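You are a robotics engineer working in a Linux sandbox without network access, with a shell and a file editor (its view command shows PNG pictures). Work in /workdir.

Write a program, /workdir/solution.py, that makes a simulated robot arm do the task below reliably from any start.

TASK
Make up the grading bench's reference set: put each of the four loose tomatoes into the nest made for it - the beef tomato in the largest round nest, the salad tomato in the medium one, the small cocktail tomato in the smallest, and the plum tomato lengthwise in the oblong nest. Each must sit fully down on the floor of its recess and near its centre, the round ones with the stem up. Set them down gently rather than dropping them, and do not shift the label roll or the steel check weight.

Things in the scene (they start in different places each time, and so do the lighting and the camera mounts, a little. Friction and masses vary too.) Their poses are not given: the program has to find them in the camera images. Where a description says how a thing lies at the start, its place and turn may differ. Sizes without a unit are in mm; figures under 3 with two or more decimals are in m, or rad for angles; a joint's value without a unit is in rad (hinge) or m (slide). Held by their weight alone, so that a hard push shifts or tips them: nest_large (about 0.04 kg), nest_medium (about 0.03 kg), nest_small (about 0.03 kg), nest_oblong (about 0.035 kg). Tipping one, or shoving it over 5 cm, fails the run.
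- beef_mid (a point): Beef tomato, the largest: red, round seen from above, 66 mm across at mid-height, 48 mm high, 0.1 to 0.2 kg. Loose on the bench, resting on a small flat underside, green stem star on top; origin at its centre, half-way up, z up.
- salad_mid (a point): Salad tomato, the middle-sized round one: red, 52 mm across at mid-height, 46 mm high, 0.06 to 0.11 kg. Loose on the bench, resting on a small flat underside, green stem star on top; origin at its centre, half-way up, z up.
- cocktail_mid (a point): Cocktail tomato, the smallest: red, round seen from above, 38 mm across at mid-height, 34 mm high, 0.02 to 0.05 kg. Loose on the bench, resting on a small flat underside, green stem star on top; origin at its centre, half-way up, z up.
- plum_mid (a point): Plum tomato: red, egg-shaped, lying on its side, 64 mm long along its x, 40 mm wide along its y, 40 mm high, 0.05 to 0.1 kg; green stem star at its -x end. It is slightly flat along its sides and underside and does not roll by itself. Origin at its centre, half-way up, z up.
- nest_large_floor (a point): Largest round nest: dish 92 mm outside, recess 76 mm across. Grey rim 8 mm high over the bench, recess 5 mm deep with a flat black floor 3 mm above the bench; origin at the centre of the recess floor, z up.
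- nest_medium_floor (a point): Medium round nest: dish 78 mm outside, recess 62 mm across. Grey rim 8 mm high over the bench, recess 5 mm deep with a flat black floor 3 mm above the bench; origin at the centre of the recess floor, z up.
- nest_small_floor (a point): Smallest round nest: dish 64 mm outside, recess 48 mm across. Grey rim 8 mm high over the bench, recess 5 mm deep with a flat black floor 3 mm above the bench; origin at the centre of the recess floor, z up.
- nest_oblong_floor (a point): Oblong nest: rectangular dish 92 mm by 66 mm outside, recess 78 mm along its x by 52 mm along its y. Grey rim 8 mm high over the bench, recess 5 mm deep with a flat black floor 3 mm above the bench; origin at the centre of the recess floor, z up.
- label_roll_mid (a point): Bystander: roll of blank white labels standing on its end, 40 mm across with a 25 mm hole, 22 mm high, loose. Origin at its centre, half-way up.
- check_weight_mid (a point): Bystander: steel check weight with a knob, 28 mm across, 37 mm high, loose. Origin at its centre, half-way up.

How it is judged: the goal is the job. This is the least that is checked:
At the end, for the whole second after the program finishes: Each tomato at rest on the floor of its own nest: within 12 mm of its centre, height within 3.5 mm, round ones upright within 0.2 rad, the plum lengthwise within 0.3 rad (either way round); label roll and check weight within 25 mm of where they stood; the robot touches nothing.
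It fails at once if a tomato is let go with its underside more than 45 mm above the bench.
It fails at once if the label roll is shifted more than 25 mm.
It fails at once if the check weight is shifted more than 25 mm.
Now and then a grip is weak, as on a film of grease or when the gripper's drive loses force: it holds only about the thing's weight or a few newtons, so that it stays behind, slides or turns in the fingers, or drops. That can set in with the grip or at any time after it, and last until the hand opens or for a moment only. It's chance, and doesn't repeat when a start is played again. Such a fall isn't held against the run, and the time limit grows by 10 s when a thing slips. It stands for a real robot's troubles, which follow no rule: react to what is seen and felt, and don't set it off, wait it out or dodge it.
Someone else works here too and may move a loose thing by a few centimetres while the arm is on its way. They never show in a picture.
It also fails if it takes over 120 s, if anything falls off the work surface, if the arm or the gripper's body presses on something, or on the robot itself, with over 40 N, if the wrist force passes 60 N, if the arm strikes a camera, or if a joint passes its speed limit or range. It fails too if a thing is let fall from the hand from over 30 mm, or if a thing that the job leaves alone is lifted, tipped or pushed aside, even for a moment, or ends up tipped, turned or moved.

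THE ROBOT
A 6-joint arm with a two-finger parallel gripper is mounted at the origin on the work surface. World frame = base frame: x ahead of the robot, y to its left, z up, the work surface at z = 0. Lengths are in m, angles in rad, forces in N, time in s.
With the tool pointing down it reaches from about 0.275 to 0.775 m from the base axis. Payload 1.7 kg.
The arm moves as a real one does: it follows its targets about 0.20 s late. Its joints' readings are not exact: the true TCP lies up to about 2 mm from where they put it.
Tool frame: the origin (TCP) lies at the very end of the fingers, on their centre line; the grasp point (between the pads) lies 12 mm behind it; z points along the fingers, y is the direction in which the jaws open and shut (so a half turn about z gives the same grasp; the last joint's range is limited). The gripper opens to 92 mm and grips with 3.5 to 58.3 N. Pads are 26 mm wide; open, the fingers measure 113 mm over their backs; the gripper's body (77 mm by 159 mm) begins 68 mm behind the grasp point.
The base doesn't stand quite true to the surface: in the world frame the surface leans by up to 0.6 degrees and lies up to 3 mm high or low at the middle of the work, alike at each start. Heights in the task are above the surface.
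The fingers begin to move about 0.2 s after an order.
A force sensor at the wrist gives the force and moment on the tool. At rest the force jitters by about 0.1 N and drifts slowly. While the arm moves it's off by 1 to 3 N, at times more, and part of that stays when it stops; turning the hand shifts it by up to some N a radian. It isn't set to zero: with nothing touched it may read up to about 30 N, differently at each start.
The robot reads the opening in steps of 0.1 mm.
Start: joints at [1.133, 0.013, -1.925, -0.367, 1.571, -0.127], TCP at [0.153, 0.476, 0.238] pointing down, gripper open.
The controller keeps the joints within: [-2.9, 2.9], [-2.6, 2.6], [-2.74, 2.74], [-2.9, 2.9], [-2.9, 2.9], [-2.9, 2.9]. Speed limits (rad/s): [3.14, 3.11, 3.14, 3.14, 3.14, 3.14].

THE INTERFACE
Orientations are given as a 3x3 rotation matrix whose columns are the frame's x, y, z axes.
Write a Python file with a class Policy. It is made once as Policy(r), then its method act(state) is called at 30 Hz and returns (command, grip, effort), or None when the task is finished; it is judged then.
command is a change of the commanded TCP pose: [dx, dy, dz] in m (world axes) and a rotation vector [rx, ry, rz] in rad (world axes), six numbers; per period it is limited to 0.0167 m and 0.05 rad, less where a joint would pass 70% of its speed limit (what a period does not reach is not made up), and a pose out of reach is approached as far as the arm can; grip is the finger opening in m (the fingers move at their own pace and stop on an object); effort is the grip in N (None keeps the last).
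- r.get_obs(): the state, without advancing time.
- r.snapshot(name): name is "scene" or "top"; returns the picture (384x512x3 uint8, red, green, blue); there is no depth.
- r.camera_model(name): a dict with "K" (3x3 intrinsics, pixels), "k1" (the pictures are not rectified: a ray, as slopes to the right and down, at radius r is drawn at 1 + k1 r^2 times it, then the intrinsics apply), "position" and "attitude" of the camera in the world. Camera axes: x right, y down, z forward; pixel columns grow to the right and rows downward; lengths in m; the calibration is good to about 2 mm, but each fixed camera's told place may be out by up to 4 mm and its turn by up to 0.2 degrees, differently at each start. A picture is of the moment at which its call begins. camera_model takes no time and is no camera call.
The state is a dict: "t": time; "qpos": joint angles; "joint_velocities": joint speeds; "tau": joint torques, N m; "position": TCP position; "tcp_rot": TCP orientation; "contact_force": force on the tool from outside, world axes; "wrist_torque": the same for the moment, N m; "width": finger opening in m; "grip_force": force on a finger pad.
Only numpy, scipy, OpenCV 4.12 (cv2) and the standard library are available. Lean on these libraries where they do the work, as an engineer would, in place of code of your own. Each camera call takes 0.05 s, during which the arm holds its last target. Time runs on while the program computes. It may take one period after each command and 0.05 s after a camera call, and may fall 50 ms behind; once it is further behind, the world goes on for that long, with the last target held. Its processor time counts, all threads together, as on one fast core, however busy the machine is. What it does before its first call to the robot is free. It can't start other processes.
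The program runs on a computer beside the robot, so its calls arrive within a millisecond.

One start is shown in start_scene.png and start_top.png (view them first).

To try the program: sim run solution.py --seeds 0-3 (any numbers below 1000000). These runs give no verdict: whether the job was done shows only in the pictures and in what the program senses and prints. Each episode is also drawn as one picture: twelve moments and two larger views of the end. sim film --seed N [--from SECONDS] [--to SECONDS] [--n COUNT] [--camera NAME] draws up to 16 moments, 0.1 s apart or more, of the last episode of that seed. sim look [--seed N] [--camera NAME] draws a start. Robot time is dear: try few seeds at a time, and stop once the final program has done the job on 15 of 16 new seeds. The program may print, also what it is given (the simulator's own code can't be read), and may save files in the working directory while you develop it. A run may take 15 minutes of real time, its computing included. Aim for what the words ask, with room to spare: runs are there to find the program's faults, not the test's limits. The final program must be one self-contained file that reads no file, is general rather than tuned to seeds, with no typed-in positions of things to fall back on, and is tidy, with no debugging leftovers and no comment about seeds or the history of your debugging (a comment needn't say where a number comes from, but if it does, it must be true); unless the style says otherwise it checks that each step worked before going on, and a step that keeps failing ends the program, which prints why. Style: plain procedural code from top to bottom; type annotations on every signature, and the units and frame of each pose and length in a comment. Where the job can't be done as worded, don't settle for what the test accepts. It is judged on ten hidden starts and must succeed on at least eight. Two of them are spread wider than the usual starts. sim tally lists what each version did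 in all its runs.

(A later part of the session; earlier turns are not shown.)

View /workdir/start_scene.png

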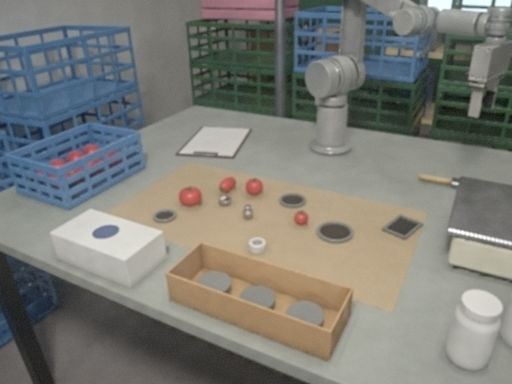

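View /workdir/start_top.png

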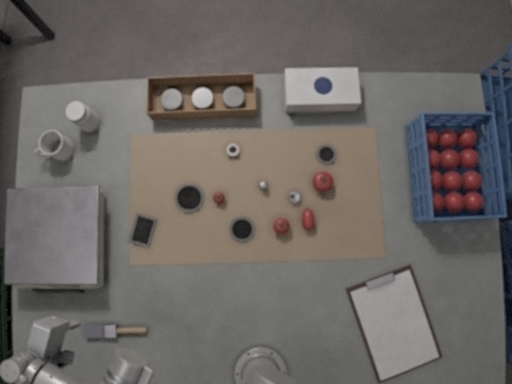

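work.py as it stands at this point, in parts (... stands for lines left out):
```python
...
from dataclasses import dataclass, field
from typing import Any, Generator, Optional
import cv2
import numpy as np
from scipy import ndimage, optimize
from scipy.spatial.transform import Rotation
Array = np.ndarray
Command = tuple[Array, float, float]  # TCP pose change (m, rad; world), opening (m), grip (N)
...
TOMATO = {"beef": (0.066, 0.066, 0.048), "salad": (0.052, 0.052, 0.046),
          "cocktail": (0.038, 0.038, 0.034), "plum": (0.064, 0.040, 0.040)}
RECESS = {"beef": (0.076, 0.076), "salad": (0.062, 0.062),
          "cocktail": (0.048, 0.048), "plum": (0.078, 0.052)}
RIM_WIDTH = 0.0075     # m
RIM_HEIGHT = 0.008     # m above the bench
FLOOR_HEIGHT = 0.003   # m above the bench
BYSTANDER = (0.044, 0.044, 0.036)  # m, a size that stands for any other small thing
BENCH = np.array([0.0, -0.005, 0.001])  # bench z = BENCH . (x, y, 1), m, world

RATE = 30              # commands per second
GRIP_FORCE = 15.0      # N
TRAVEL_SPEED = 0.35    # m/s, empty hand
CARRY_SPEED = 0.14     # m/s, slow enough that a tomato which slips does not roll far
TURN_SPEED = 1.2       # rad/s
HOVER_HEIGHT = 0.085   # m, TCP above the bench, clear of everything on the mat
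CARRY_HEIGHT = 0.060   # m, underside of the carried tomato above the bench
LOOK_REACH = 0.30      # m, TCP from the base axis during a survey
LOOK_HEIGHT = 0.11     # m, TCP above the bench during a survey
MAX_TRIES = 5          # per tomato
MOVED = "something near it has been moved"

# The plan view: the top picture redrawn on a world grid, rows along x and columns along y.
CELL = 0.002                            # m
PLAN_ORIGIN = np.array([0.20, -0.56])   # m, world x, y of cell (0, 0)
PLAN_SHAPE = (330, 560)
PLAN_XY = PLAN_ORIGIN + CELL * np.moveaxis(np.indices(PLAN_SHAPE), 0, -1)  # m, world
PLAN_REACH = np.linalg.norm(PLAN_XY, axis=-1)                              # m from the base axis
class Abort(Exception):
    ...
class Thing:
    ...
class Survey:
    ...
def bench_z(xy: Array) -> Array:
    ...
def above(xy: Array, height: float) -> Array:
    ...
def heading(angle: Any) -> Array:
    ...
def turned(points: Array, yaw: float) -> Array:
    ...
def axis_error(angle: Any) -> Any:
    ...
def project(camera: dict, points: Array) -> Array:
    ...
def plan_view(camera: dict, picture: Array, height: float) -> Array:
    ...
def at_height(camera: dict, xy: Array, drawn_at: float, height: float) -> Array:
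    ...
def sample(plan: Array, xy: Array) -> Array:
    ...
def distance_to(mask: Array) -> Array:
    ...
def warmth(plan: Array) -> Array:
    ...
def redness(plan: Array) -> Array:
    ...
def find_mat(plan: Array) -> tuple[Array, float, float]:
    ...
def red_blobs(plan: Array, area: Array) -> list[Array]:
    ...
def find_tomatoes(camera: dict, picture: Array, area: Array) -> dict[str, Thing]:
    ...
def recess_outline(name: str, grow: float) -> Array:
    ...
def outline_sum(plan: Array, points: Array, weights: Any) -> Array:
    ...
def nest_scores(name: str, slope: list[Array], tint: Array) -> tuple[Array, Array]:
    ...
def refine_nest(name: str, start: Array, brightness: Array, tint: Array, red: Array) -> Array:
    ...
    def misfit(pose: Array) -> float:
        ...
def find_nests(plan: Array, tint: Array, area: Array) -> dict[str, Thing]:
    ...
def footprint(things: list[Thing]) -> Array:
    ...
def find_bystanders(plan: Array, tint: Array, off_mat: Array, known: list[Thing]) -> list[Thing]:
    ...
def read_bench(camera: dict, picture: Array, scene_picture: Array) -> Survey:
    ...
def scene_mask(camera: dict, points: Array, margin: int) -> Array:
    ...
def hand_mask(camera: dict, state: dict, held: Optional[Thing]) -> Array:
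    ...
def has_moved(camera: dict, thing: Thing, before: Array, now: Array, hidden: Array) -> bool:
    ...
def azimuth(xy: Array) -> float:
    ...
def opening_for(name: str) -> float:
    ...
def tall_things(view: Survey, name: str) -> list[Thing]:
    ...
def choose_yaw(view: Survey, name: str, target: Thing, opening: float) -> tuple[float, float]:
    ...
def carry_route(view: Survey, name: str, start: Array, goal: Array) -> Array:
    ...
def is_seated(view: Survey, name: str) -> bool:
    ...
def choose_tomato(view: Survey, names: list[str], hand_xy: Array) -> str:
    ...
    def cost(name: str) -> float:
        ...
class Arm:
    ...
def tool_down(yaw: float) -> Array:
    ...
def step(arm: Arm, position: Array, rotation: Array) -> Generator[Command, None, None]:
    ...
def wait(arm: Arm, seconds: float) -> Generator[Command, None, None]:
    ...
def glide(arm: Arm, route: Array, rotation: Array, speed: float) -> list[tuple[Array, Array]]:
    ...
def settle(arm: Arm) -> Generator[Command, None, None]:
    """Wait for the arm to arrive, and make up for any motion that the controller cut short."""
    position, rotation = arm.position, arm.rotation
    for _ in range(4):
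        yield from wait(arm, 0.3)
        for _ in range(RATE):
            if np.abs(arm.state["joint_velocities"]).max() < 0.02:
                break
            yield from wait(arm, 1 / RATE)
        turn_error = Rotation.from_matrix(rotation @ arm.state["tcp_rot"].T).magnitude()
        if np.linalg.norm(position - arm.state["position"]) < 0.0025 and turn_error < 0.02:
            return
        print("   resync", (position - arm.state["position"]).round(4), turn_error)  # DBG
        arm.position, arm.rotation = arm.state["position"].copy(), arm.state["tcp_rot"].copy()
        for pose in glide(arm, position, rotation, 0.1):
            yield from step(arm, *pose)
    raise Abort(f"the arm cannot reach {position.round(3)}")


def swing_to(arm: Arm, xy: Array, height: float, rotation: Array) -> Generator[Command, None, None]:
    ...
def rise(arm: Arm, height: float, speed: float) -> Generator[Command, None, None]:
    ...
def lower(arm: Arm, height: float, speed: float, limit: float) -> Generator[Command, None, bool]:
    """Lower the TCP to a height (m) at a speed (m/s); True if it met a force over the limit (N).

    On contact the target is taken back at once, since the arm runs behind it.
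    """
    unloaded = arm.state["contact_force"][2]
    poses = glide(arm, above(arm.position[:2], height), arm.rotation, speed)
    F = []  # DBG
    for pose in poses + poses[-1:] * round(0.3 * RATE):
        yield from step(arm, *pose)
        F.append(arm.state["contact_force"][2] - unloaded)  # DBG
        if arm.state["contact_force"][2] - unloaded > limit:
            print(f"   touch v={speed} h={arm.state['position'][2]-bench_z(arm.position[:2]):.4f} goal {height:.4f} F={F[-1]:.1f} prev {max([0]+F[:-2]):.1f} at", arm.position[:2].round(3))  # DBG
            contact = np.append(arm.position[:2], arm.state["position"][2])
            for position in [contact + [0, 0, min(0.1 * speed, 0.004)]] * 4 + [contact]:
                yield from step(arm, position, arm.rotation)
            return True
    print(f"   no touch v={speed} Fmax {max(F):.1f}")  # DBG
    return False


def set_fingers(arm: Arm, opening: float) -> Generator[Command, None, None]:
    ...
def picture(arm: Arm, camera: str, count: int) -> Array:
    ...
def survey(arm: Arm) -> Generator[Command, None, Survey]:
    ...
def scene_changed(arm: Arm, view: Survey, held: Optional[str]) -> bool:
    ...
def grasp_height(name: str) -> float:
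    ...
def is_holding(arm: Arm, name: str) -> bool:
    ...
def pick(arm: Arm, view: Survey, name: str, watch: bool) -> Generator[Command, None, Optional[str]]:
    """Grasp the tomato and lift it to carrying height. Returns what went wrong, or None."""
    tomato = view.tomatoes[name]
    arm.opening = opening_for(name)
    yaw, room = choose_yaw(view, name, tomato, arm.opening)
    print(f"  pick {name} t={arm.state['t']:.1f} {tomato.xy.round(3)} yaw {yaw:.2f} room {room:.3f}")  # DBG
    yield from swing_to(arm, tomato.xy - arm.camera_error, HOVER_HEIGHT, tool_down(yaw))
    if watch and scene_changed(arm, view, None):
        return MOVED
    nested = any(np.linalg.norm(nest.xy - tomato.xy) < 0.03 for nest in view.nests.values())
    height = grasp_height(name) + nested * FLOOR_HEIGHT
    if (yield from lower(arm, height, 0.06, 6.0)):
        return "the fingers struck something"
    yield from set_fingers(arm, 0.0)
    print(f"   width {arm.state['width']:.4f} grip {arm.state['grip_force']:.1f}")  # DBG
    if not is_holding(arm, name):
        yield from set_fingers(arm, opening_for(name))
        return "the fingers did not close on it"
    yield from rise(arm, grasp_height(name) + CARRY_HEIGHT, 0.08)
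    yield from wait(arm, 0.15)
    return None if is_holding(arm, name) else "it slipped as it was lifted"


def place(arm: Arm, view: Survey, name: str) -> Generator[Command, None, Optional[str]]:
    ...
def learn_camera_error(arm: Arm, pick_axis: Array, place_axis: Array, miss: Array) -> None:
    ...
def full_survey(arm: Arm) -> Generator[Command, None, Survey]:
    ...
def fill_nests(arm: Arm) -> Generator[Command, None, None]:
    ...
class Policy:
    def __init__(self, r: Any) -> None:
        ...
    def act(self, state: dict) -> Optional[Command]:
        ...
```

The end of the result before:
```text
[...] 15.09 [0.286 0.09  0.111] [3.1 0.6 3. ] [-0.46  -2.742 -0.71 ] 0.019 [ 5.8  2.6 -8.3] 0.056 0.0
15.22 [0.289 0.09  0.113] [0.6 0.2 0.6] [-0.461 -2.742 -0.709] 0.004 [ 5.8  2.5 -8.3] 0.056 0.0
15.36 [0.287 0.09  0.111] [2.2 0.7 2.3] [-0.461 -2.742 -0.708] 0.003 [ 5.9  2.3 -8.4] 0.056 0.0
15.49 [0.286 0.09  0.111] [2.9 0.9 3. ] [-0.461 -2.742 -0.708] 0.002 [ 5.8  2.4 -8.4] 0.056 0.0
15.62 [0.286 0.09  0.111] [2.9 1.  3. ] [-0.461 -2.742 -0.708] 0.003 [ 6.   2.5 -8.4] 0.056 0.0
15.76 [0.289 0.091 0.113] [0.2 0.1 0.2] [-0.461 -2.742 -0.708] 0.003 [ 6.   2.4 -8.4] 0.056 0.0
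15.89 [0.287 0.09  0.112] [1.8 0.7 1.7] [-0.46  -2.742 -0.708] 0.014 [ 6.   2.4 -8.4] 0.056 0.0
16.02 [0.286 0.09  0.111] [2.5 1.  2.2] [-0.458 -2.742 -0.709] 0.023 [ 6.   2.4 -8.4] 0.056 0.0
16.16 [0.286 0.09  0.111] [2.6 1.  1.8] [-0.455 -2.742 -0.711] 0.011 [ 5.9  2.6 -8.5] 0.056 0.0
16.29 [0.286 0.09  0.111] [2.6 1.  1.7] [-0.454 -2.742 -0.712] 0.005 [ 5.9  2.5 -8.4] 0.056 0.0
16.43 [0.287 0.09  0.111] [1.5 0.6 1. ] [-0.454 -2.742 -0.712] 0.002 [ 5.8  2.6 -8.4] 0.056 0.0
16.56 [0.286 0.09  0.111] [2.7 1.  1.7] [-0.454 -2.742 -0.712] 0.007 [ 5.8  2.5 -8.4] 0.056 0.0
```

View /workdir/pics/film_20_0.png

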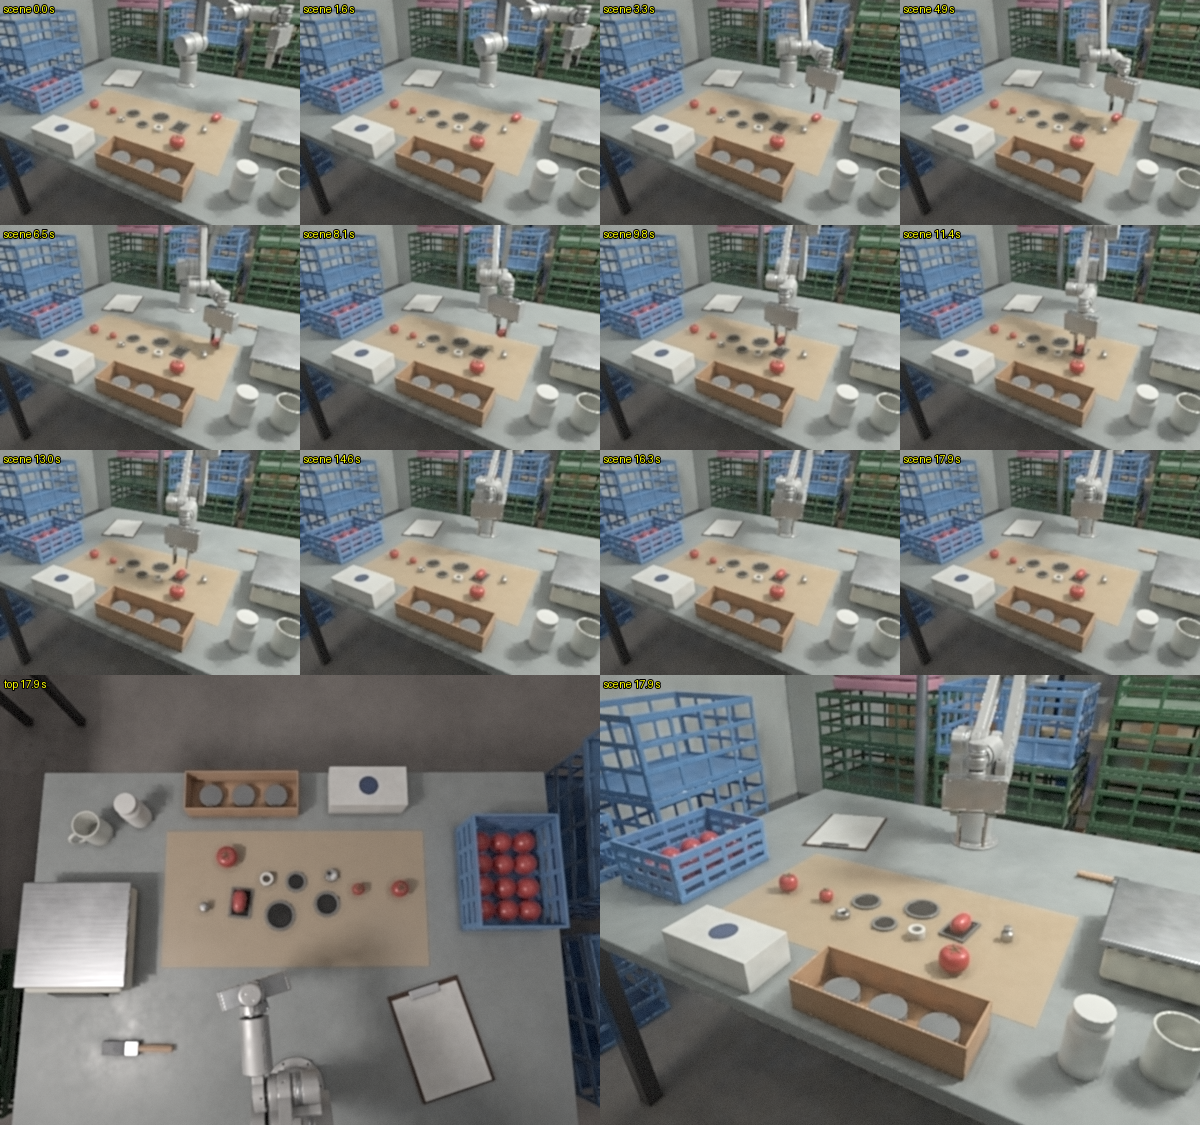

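```bash
cd /workdir; python3 - <<'E'
s=open('work.py').read()
s=s.replace("LOOK_REACH = 0.30 ","LOOK_REACH = 0.325").replace("< 0.0025 and turn_error < 0.02","< 0.005 and turn_error < 0.025")
s=s.replace("contact = np.append(arm.position[:2], arm.state[\"position\"][2])","contact = np.append(arm.position[:2], arm.state[\"position\"][2] + 0.0007)")
s=s.replace("    yield from set_fingers(arm, 0.0)\n","""    for arm.opening in np.arange(arm.opening, TOMATO[name][1] - 0.004, -CLOSING_SPEED / RATE):
        yield from wait(arm, 1 / RATE)
    yield from set_fingers(arm, 0.0)
""")
s=s.replace("TURN_SPEED = 1.2 ","CLOSING_SPEED = 0.06   # m/s, of the finger opening\nTURN_SPEED = 1.2 ")
open('work.py','w').write(s)
E
cat work.py tail.py > dev.py; sim run dev.py --seeds 0-2
```

```text
seed 0: stopped at 40.62 s: the force at the wrist passed 60 N (40.62 s, 1.88 s of it while the program computed)
  peaks (forces smoothed over 0.04 s; joint_speed as a share of its limit): {'wrist_N': 60.06, 'joint_speed': 0.44}
  printed:
    logs/l4.pkl
      pick plum t=0.0 [0.392 0.297] yaw -0.39 room 0.090
       mv 0.044 0.91 0.91 0.0
       mv 0.064 0.94 0.94 0.0
       no touch v=0.06 Fmax 0.4
       width 0.0404 grip 14.8
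      place plum t=7.1 [0.531 0.167] yaw -0.11 room 0.051
       mv 0.044 0.99 0.99 0.0
       mv 0.044 0.72 0.72 0.0
       mv 0.091 0.97 0.97 0.0
       mv 0.093 0.95 0.95 0.0
       no touch v=0.06 Fmax 0.6
       touch v=0.008 h=0.0137 goal 0.0100 F=3.2 prev 0.2 at [0.531 0.167]
       release width 0.0404 grip 14.8
      => miss [0.6 0.8] yaw 0.02 cam [0.1 0.7] 3
      pick beef t=14.4 [0.67  0.208] yaw 0.30 room 0.069
       mv 0.066 0.95 0.95 0.0
       no touch v=0.06 Fmax 0.5
       width 0.0657 grip 15.0
      place beef t=21.0 [0.492 0.048] yaw 0.10 room 0.051
       mv 0.044 1.00 1.00 0.0
       mv 0.064 1.00 1.00 0.0
       mv 0.091 0.96 0.96 1.0
       mv 0.063 0.96 0.96 0.0
       mv 0.093 0.98 0.98 0.0
       no touch v=0.06 Fmax 0.7
       touch v=0.008 h=0.0157 goal 0.0120 F=3.3 prev 0.2 at [0.492 0.048]
       release width 0.0657 grip 15.0
      => miss [ 133.4 -397.5] yaw -1.10 cam [0.1 0.7] 3
      pick beef t=29.6 [0.491 0.049] yaw 0.10 room 0.046
       mv 0.044 1.00 1.00 0.0
       mv 0.066 0.97 0.97 0.0
       mv 0.064 1.00 1.00 0.0
       mv 0.063 0.98 0.98 0.0
       mv 0.093 1.00 1.00 0.0
       no touch v=0.06 Fmax 0.5
       width 0.0657 grip 15.0
      place beef t=35.4 [0.357 0.446] yaw 1.68 room 0.171
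       resync [0.0014 0.008  0.0071] 0.02292723683466198
       resync [0.0018 0.0037 0.0047] 0.015556585218369967
       resync [0.0018 0.0035 0.0047] 0.014798411674258582
seed 1: stopped at 42.29 s: the force at the wrist passed 60 N (42.29 s, 2.13 s of it while the program computed)
  peaks (forces smoothed over 0.04 s; joint_speed as a share of its limit): {'wrist_N': 61.52, 'joint_speed': 0.43}
  printed:
    logs/l5.pkl
      pick plum t=0.0 [0.523 0.385] yaw 1.00 room 0.020
       mv 0.038 0.92 0.92 0.0
       mv 0.064 0.94 0.95 1.4
       no touch v=0.06 Fmax 0.6
       width 0.0399 grip 15.0
      place plum t=6.7 [ 0.587 -0.37 ] yaw -0.37 room 0.144
       mv 0.093 0.98 0.98 0.0
       no touch v=0.06 Fmax 0.7
       touch v=0.008 h=0.0145 goal 0.0100 F=3.4 prev 0.3 at [ 0.587 -0.37 ]
       release width 0.0399 grip 15.0
      => miss [-6.5  6.7] yaw -0.10 cam [-2.3  5.3] 4
      pick beef t=19.4 [ 0.493 -0.177] yaw -0.08 room 0.039
       mv 0.044 0.99 0.99 0.0
       mv 0.066 0.95 0.95 0.0
       mv 0.077 0.99 0.99 0.0
       no touch v=0.06 Fmax 0.3
       width 0.0655 grip 15.0
      place beef t=25.6 [ 0.44  -0.022] yaw -0.05 room 0.063
       mv 0.044 0.92 0.92 0.0
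       mv 0.091 0.98 0.98 0.0
       no touch v=0.06 Fmax 0.6
       touch v=0.008 h=0.0154 goal 0.0120 F=4.4 prev 0.2 at [ 0.442 -0.027]
       release width 0.0655 grip 15.0
      => miss [  61.  -494.7] yaw -0.08 cam [-2.3  5.3] 5
      pick beef t=32.5 [ 0.44 -0.02] yaw -0.05 room 0.064
       mv 0.044 0.92 0.92 1.0
       mv 0.066 1.00 1.00 0.0
       no touch v=0.06 Fmax 0.8
       width 0.0655 grip 15.0
      place beef t=38.5 [0.379 0.475] yaw 1.55 room 0.174
seed 2: ran (95.59 s, 4.96 s of it while the program computed)
  peaks (forces smoothed over 0.04 s; joint_speed as a share of its limit): {'wrist_N': 4.49, 'joint_speed': 0.43}; upsets: ['beef was moved 19 mm at 2.2 s']
  printed:
    logs/l3.pkl
      pick beef t=0.0 [0.421 0.386] yaw 1.53 room 0.192
       mv 0.066 0.57 0.88 4.5
    3.0 s, beef tomato: something near it has been moved
      => miss [-68.8  92.7] yaw 1.48 cam [0. 0.] 3
      pick beef t=5.1 [0.437 0.377] yaw 1.37 room 0.171
       no touch v=0.06 Fmax 1.1
       width 0.0655 grip 15.0
      place beef t=11.4 [0.506 0.284] yaw 0.51 room 0.050
       mv 0.044 0.66 0.67 1.0
       mv 0.091 0.91 0.91 0.0
       no touch v=0.06 Fmax 0.4
       touch v=0.008 h=0.0157 goal 0.0120 F=3.2 prev 0.3 at [0.506 0.284]
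       release width 0.0655 grip 15.0
      => miss [-1.8  4. ] yaw 0.97 cam [0.6 3.3] 3
      pick salad t=18.3 [0.588 0.162] yaw 0.27 room 0.045
       mv 0.044 0.98 0.98 0.0
       mv 0.052 0.97 0.97 0.0
       no touch v=0.06 Fmax 0.4
       width 0.0513 grip 15.0
      place salad t=24.8 [ 0.439 -0.147] yaw -0.32 room 0.044
       mv 0.044 1.00 1.00 0.0
       mv 0.038 0.96 0.96 0.0
       mv 0.064 0.99 0.99 0.0
       mv 0.077 0.96 0.96 0.0
       no touch v=0.06 Fmax 0.8
       touch v=0.008 h=0.0148 goal 0.0110 F=5.3 prev 0.2 at [ 0.438 -0.15 ]
       release width 0.0513 grip 15.0
      => miss [ -97.1 -575.5] yaw 1.23 cam [0.6 3.3] 4
      pick salad t=33.7 [ 0.439 -0.146] yaw -0.32 room 0.041
       mv 0.044 1.00 1.00 0.0
       mv 0.052 0.99 0.99 0.0
       mv 0.038 0.97 0.97 0.0
       mv 0.064 0.99 0.99 0.0
       mv 0.091 0.99 0.99 0.0
       no touch v=0.06 Fmax 0.2
       width 0.0513 grip 15.0
      place salad t=39.5 [0.536 0.429] yaw 1.59 room 0.100
       mv 0.077 0.88 0.91 2.2
       no touch v=0.06 Fmax 0.4
       no touch v=0.008 Fmax 0.2
       release width 0.0513 grip 15.0
      => miss [100.7 567.6] yaw -0.37 cam [0.6 3.3] 3
      pick salad t=50.9 [0.539 0.421] yaw 1.58 room 0.093
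       mv 0.052 0.99 0.99 0.0
       no touch v=0.06 Fmax 0.4
       width 0.0515 grip 3.5
    57.4 s, salad tomato: it slipped as it was lifted
      => miss [105.6 568.6] yaw -1.45 cam [0.6 3.3] 3
      pick salad t=59.6 [0.544 0.422] yaw 1.58 room 0.093
       mv 0.052 0.99 0.99 0.0
       no touch v=0.06 Fmax 0.7
       width 0.0511 grip 15.0
      place salad t=66.1 [ 0.439 -0.147] yaw -0.32 room 0.044
       mv 0.044 1.00 1.00 0.0
       mv 0.038 0.96 0.96 0.0
       mv 0.064 0.99 0.99 0.0
       mv 0.077 0.97 0.97 0.0
       no touch v=0.06 Fmax 0.9
       touch v=0.008 h=0.0154 goal 0.0110 F=1.5 prev 0.3 at [ 0.438 -0.15 ]
       release width 0.0511 grip 15.0
      => miss [ -92.  -577.1] yaw -1.39 cam [0.6 3.3] 4
      pick salad t=76.2 [ 0.444 -0.148] yaw -0.32 room 0.037
       mv 0.044 1.00 1.00 0.0
       mv 0.052 0.98 0.98 0.0
       mv 0.038 0.95 0.95 0.0
       mv 0.064 0.99 0.99 0.0
       mv 0.091 0.99 0.99 0.0
       no touch v=0.06 Fmax 0.7
       width 0.0511 grip 15.0
      place salad t=82.0 [0.536 0.429] yaw 1.59 room 0.100
       mv 0.077 0.88 0.90 2.2
       no touch v=0.06 Fmax 0.4
       no touch v=0.008 Fmax 0.4
       release width 0.0511 grip 15.0
      => miss [100.6 569. ] yaw -0.59 cam [0.6 3.3] 3
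    Stopped: the salad tomato is still not in its nest after 5 tries
seed 0 drawn, picture: /workdir/pics/film_23_0.png
seed 1 drawn, picture: /workdir/pics/film_23_1.png
seed 2 drawn, picture: /workdir/pics/film_23_2.png
3 run
```

```bash
cd /workdir; cat > lib.py <<'E'
import pickle,numpy as np,cv2
np.set_printoptions(linewidth=200,suppress=True,precision=3)
def groups(fn):
    L,P,C=pickle.load(open(fn,'rb')); G=[]
    for n,st,im in P:
        if G and G[-1][0]==n and G[-1][1]['t']==st['t']: G[-1][2].append(im)
        else: G.append((n,st,[im]))
    return L,[(n,st,np.mean(ims,0,dtype='f4')) for n,st,ims in G],C
E
python3 - <<'E'
from lib import *
import work as S
L,G,C=groups('logs/l3.pkl'); c=C['top']; rows=[]
T=[g for g in G if g[0]=='top']
for k,xy in[(2,(.506,.284)),(3,(.439,-.147)),(6,(.439,-.147))]:
    p=S.plan_view(c,T[k][2],.006); mat,b,m=S.find_mat(p); tint=(S.warmth(p)-b)/(m-b)
    y,x=((np.array(xy)-S.PLAN_ORIGIN)/S.CELL).astype(int); sl=np.s_[y-35:y+35,x-35:x+35]
    g=lambda a:np.repeat(np.clip(a[sl],0,255)[...,None],3,2)
    rows.append(cv2.resize(np.hstack([np.clip(p[sl][...,::-1]*1.4,0,255),g(p[...,1:].mean(-1)*1.7),g(p[...,0]*1.4),g(tint*120)]).astype('u1'),None,fx=5,fy=5,interpolation=cv2.INTER_CUBIC))
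    S.DBG.clear();S.read_bench(c,T[k][2],None);print(S.DBG)
    pts=np.array(xy)+np.arange(0.02,0.058,0.003)[:,None,None]*S.heading(np.linspace(0,6.28,40))
    for a in (p[...,1:].mean(-1),p[...,0],tint): print(S.sample(a,pts).mean(1).round(2))
cv2.imwrite('T.png',np.vstack(rows))
E
```

View /workdir/T.png

```text
[('b', array([69., 74.])), ('s', array([49., 53.])), ('c', array([39., 43.])), ('p', array([42., 66.])), ('cocktail', 0.86, 0.51, array([0., 0.])), ('salad', 0.86, 0.51, array([ 1., -1.])), ('plum', 0.83, 0.51, array([1., 1.])), ('beef', 0.49, 0.38, array([ 1., -6.]))]
[ 67.56  67.7   67.91  63.82  54.88  52.24  64.92  81.2   93.49 105.8  117.12 124.04 127.31]
[125.75 124.48 121.34 111.54  95.36  84.59  90.2  101.59 111.61 123.98 136.47 144.88 149.45]
[2.96 2.91 2.77 2.64 2.61 2.25 1.46 1.   0.82 0.78 0.78 0.8  0.83]
[('b', array([69., 74.])), ('s', array([58., 62.])), ('c', array([39., 42.])), ('p', array([42., 67.])), ('cocktail', 0.87, 0.48, array([0., 0.])), ('plum', 0.83, 0.53, array([1., 1.])), ('beef', 0.53, 0.48, array([ 1., -0.])), ('salad', 0.37, 0.3, array([-2.,  1.]))]
[ 62.24  54.59  45.35  45.3   56.72  69.42  80.03  90.11  98.2  102.78 104.39 105.72 107.62]
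[112.83  97.95  79.75  70.95  75.93  85.36  95.63 107.19 117.34 123.71 126.61 128.77 131.13]
[2.76 2.7  2.55 2.02 1.39 1.03 0.91 0.9  0.94 0.99 1.03 1.06 1.06]
[('b', array([69., 74.])), ('s', array([59., 63.])), ('c', array([39., 42.])), ('p', array([42., 66.])), ('cocktail', 0.86, 0.52, array([0., 0.])), ('plum', 0.83, 0.52, array([1., 1.])), ('beef', 0.53, 0.49, array([ 3., -1.])), ('salad', 0.37, 0.28, array([-0.,  1.]))]
[ 55.1   45.57  41.53  47.67  60.09  71.21  80.35  89.32  97.12 101.93 103.93 105.44 107.33]
[ 96.96  82.45  73.16  74.31  82.65  91.1   99.2  108.52 117.4  123.34 126.34 128.52 130.85]
[2.63 2.68 2.39 1.86 1.45 1.2  1.06 1.   0.99 1.01 1.04 1.06 1.06]
```

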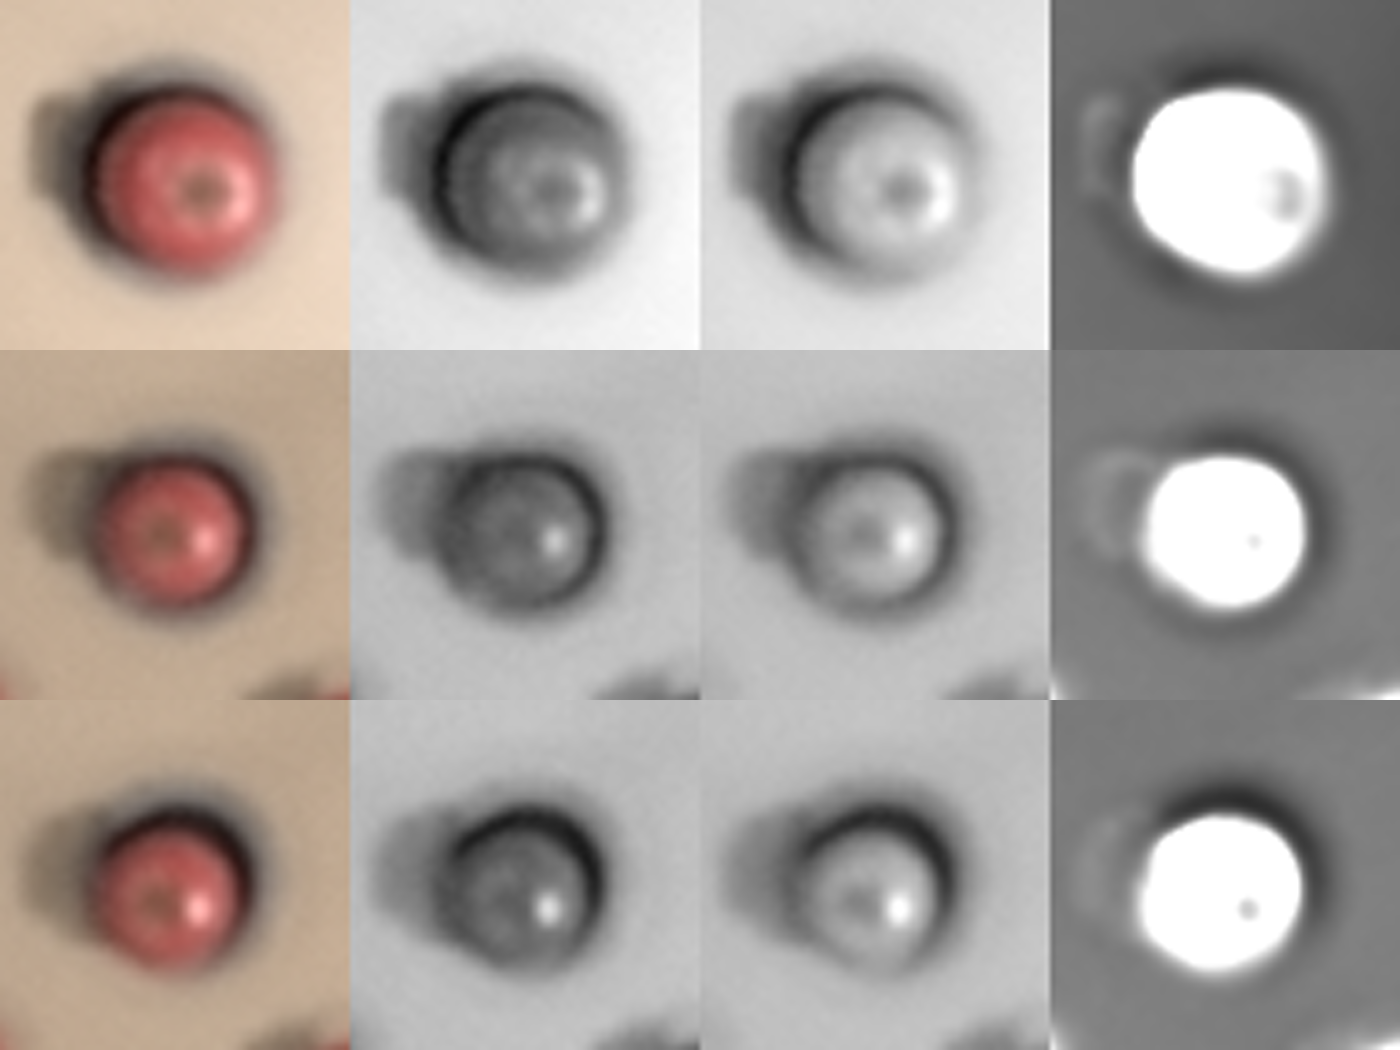

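```bash
cd /workdir; python3 - <<'E'
from lib import *
import work as S
L,G,C=groups('logs/l3.pkl'); c=C['top']
for st,p,o in L:
    if 55.3<st['t']<57.2: print(round(st['t'],2),st['position'],st['contact_force'].round(1),round(st['width'],4),round(st['grip_force'],1),round(o,3))
T=[g for g in G if g[0]=='top']
for k,xy in[(1,(.437,.377)),(2,(.506,.284)),(1,(.588,.162)),(3,(.439,-.147)),(6,(.439,-.147)),(4,(.539,.421))]:
    p=S.plan_view(c,T[k][2],.022); near=np.linalg.norm(S.PLAN_XY-xy,axis=-1)<0.05; out=[]
    for f in (S.redness(p),(p[...,0]-p[...,1])/(p.sum(-1)+300),p[...,0]-p[...,1],p[...,0]-1.13*p[...,1],p[...,0]-2*p[...,1]+p[...,2]):
        f=cv2.GaussianBlur(f,(0,0),.7); pk=np.percentile(f[near],90)
        b=S.ndimage.binary_fill_holes((f>0.55*pk)&near); q=S.PLAN_XY[b]
        out.append(f"{(1000*(q.mean(0)-xy)).round(1)} {(4000*np.sqrt(np.linalg.eigvalsh(np.cov(q.T)))).round(0)}")
    print(k,' | '.join(out))
E
```

```text
55.33 [0.538 0.417 0.01 ] [-0.3 -1.5 -7.2] 0.078 0.0 0.078
55.36 [0.538 0.417 0.01 ] [-0.1 -1.5 -7.3] 0.078 0.0 0.078
55.39 [0.538 0.418 0.01 ] [-0.1 -1.5 -7.3] 0.078 0.0 0.078
55.42 [0.538 0.418 0.01 ] [-0.1 -1.2 -7.2] 0.078 0.0 0.078
55.46 [0.539 0.418 0.01 ] [ 0.1 -1.4 -7.3] 0.078 0.0 0.076
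55.49 [0.539 0.418 0.011] [-0.1 -1.4 -7.3] 0.078 0.0 0.074
55.52 [0.539 0.418 0.011] [-0.1 -1.5 -7.3] 0.078 0.0 0.072
55.56 [0.539 0.418 0.011] [-0.1 -1.5 -7.2] 0.078 0.0 0.07
55.59 [0.539 0.418 0.011] [-0.1 -1.5 -7.3] 0.078 0.0 0.068
55.62 [0.539 0.418 0.011] [-0.1 -1.6 -7.2] 0.078 0.0 0.066
55.66 [0.539 0.418 0.011] [-0.2 -1.5 -7.3] 0.078 0.0 0.064
55.69 [0.539 0.418 0.011] [-0.1 -1.4 -7.3] 0.077 0.0 0.062
55.73 [0.539 0.418 0.01 ] [-0.3 -1.5 -7.3] 0.0755 0.0 0.06
55.76 [0.539 0.418 0.01 ] [-0.2 -1.5 -7.2] 0.0737 0.0 0.058
55.79 [0.539 0.418 0.01 ] [-0.2 -1.5 -7.2] 0.0719 0.0 0.056
55.83 [0.539 0.418 0.01 ] [-0.1 -1.4 -7.1] 0.0699 0.0 0.054
55.86 [0.539 0.418 0.01 ] [-0.1 -1.5 -7. ] 0.068 0.0 0.052
55.89 [0.539 0.418 0.01 ] [-0.1 -1.5 -7.1] 0.0659 0.0 0.05
55.92 [0.539 0.418 0.01 ] [-0.1 -1.4 -7.2] 0.064 0.0 0.0
55.96 [0.539 0.418 0.01 ] [-0.2 -1.5 -7.1] 0.062 0.0 0.0
55.99 [0.539 0.418 0.01 ] [-0.2 -1.5 -7.2] 0.0599 0.0 0.0
56.02 [0.539 0.418 0.01 ] [-0.2 -1.5 -7.2] 0.058 0.0 0.0
56.06 [0.539 0.418 0.01 ] [-0.5 -1.6 -7.1] 0.056 0.2 0.0
56.09 [0.539 0.418 0.01 ] [-0.3 -1.5 -7.1] 0.0539 0.1 0.0
56.12 [0.539 0.418 0.01 ] [ 0.2 -1.6 -7.1] 0.052 1.4 0.0
56.16 [0.539 0.418 0.01 ] [-0.  -1.5 -7.1] 0.0513 15.0 0.0
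56.19 [0.539 0.418 0.01 ] [-0.  -1.6 -7.1] 0.0513 15.0 0.0
56.23 [0.539 0.418 0.01 ] [ 0.  -1.3 -7.1] 0.0513 15.0 0.0
56.26 [0.539 0.418 0.01 ] [ 0.1 -1.4 -7. ] 0.0513 15.0 0.0
56.29 [0.539 0.418 0.01 ] [-0.1 -1.6 -7.1] 0.0513 11.2 0.0
56.33 [0.539 0.418 0.01 ] [-0.2 -1.5 -7.2] 0.0515 3.5 0.0
56.36 [0.539 0.418 0.01 ] [-0.1 -1.5 -7.3] 0.0513 2.3 0.0
56.39 [0.539 0.418 0.01 ] [-0.1 -1.5 -7.2] 0.0513 2.1 0.0
56.42 [0.539 0.418 0.01 ] [-0.1 -1.4 -7.2] 0.0513 2.0 0.0
56.46 [0.539 0.418 0.01 ] [-0.1 -1.5 -7.2] 0.0513 2.0 0.0
56.49 [0.539 0.418 0.01 ] [-0.1 -1.5 -7.3] 0.0513 2.0 0.0
56.52 [0.539 0.418 0.01 ] [-0.2 -1.5 -7.2] 0.0513 2.0 0.0
56.56 [0.539 0.418 0.01 ] [ 0.  -1.3 -7.5] 0.0513 2.0 0.0
56.59 [0.539 0.418 0.011] [-0.4 -1.5 -7.7] 0.0513 2.0 0.0
56.62 [0.538 0.418 0.012] [-0.3 -1.3 -8.2] 0.0513 2.0 0.0
56.66 [0.538 0.418 0.014] [-0.5 -1.4 -8.3] 0.0513 2.0 0.0
56.69 [0.539 0.418 0.017] [-0.5 -1.5 -8.1] 0.0513 2.0 0.0
56.73 [0.539 0.418 0.02 ] [-0.9 -1.6 -7.5] 0.0512 2.0 0.0
56.76 [0.539 0.418 0.023] [-0.7 -2.3 -7.3] 0.0511 2.0 0.0
56.79 [0.54  0.418 0.026] [-0.3 -1.8 -6.6] 0.05 1.9 0.0
56.83 [0.54  0.419 0.029] [ 0.  -1.2 -6.7] 0.0489 2.0 0.0
56.86 [0.54  0.419 0.032] [-0.2 -1.3 -5.8] 0.046 2.1 0.0
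56.89 [0.54  0.419 0.035] [-0.  -1.  -6.3] 0.0425 2.0 0.0
56.92 [0.54  0.419 0.038] [-0.4 -1.7 -5. ] 0.0374 1.7 0.0
56.96 [0.54  0.419 0.041] [-0.7 -1.9 -2.9] 0.0289 2.5 0.0
56.99 [0.54  0.419 0.044] [ 0.1 -1.6 -7. ] 0.0168 0.0 0.0
57.02 [0.54  0.419 0.046] [ 0.1 -1.3 -7.1] 0.0083 0.0 0.0
57.06 [0.539 0.419 0.048] [-0.  -1.8 -7.1] 0.0042 0.0 0.0
57.09 [0.539 0.418 0.05 ] [-0.2 -1.5 -7.1] 0.0021 0.0 0.0
57.12 [0.539 0.418 0.052] [-0.1 -1.7 -7.4] 0.001 0.0 0.0
57.16 [0.539 0.418 0.054] [-0.2 -1.6 -7.5] 0.0005 0.0 0.0
57.19 [0.538 0.418 0.057] [ 0.1 -1.8 -7.9] 0.0005 0.0 0.0
1 [0.4 0.3] [64. 74.] | [0.8 0.8] [65. 71.] | [1.4 1.1] [67. 69.] | [1.  1.1] [63. 67.] | [1.2 2.1] [63. 68.]
2 [-0.4 -2. ] [69. 74.] | [1.3 1.3] [69. 69.] | [2.3 3. ] [67. 68.] | [1.8 2. ] [64. 66.] | [2.2 2.7] [66. 66.]
1 [-0.3  0.1] [52. 56.] | [0.4 1. ] [54. 57.] | [1.4 2.8] [57. 59.] | [0.6 1.3] [51. 53.] | [0.6 1.7] [51. 53.]
3 [-0.2  0.6] [59. 62.] | [0.5 0.5] [58. 60.] | [1.  0.6] [55. 56.] | [0.6 0.8] [54. 55.] | [0.9 0.8] [55. 55.]
6 [ 5.2 -1.5] [60. 63.] | [ 6.8 -2. ] [58. 61.] | [ 8.3 -2. ] [55. 58.] | [ 7.1 -1.8] [54. 56.] | [ 7.  -1.4] [54. 56.]
4 [0.7 1.5] [52. 54.] | [1.4 1.3] [52. 53.] | [2.5 0.6] [50. 55.] | [ 0.9 -0.9] [45. 54.] | [2.2 0.3] [47. 57.]
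```

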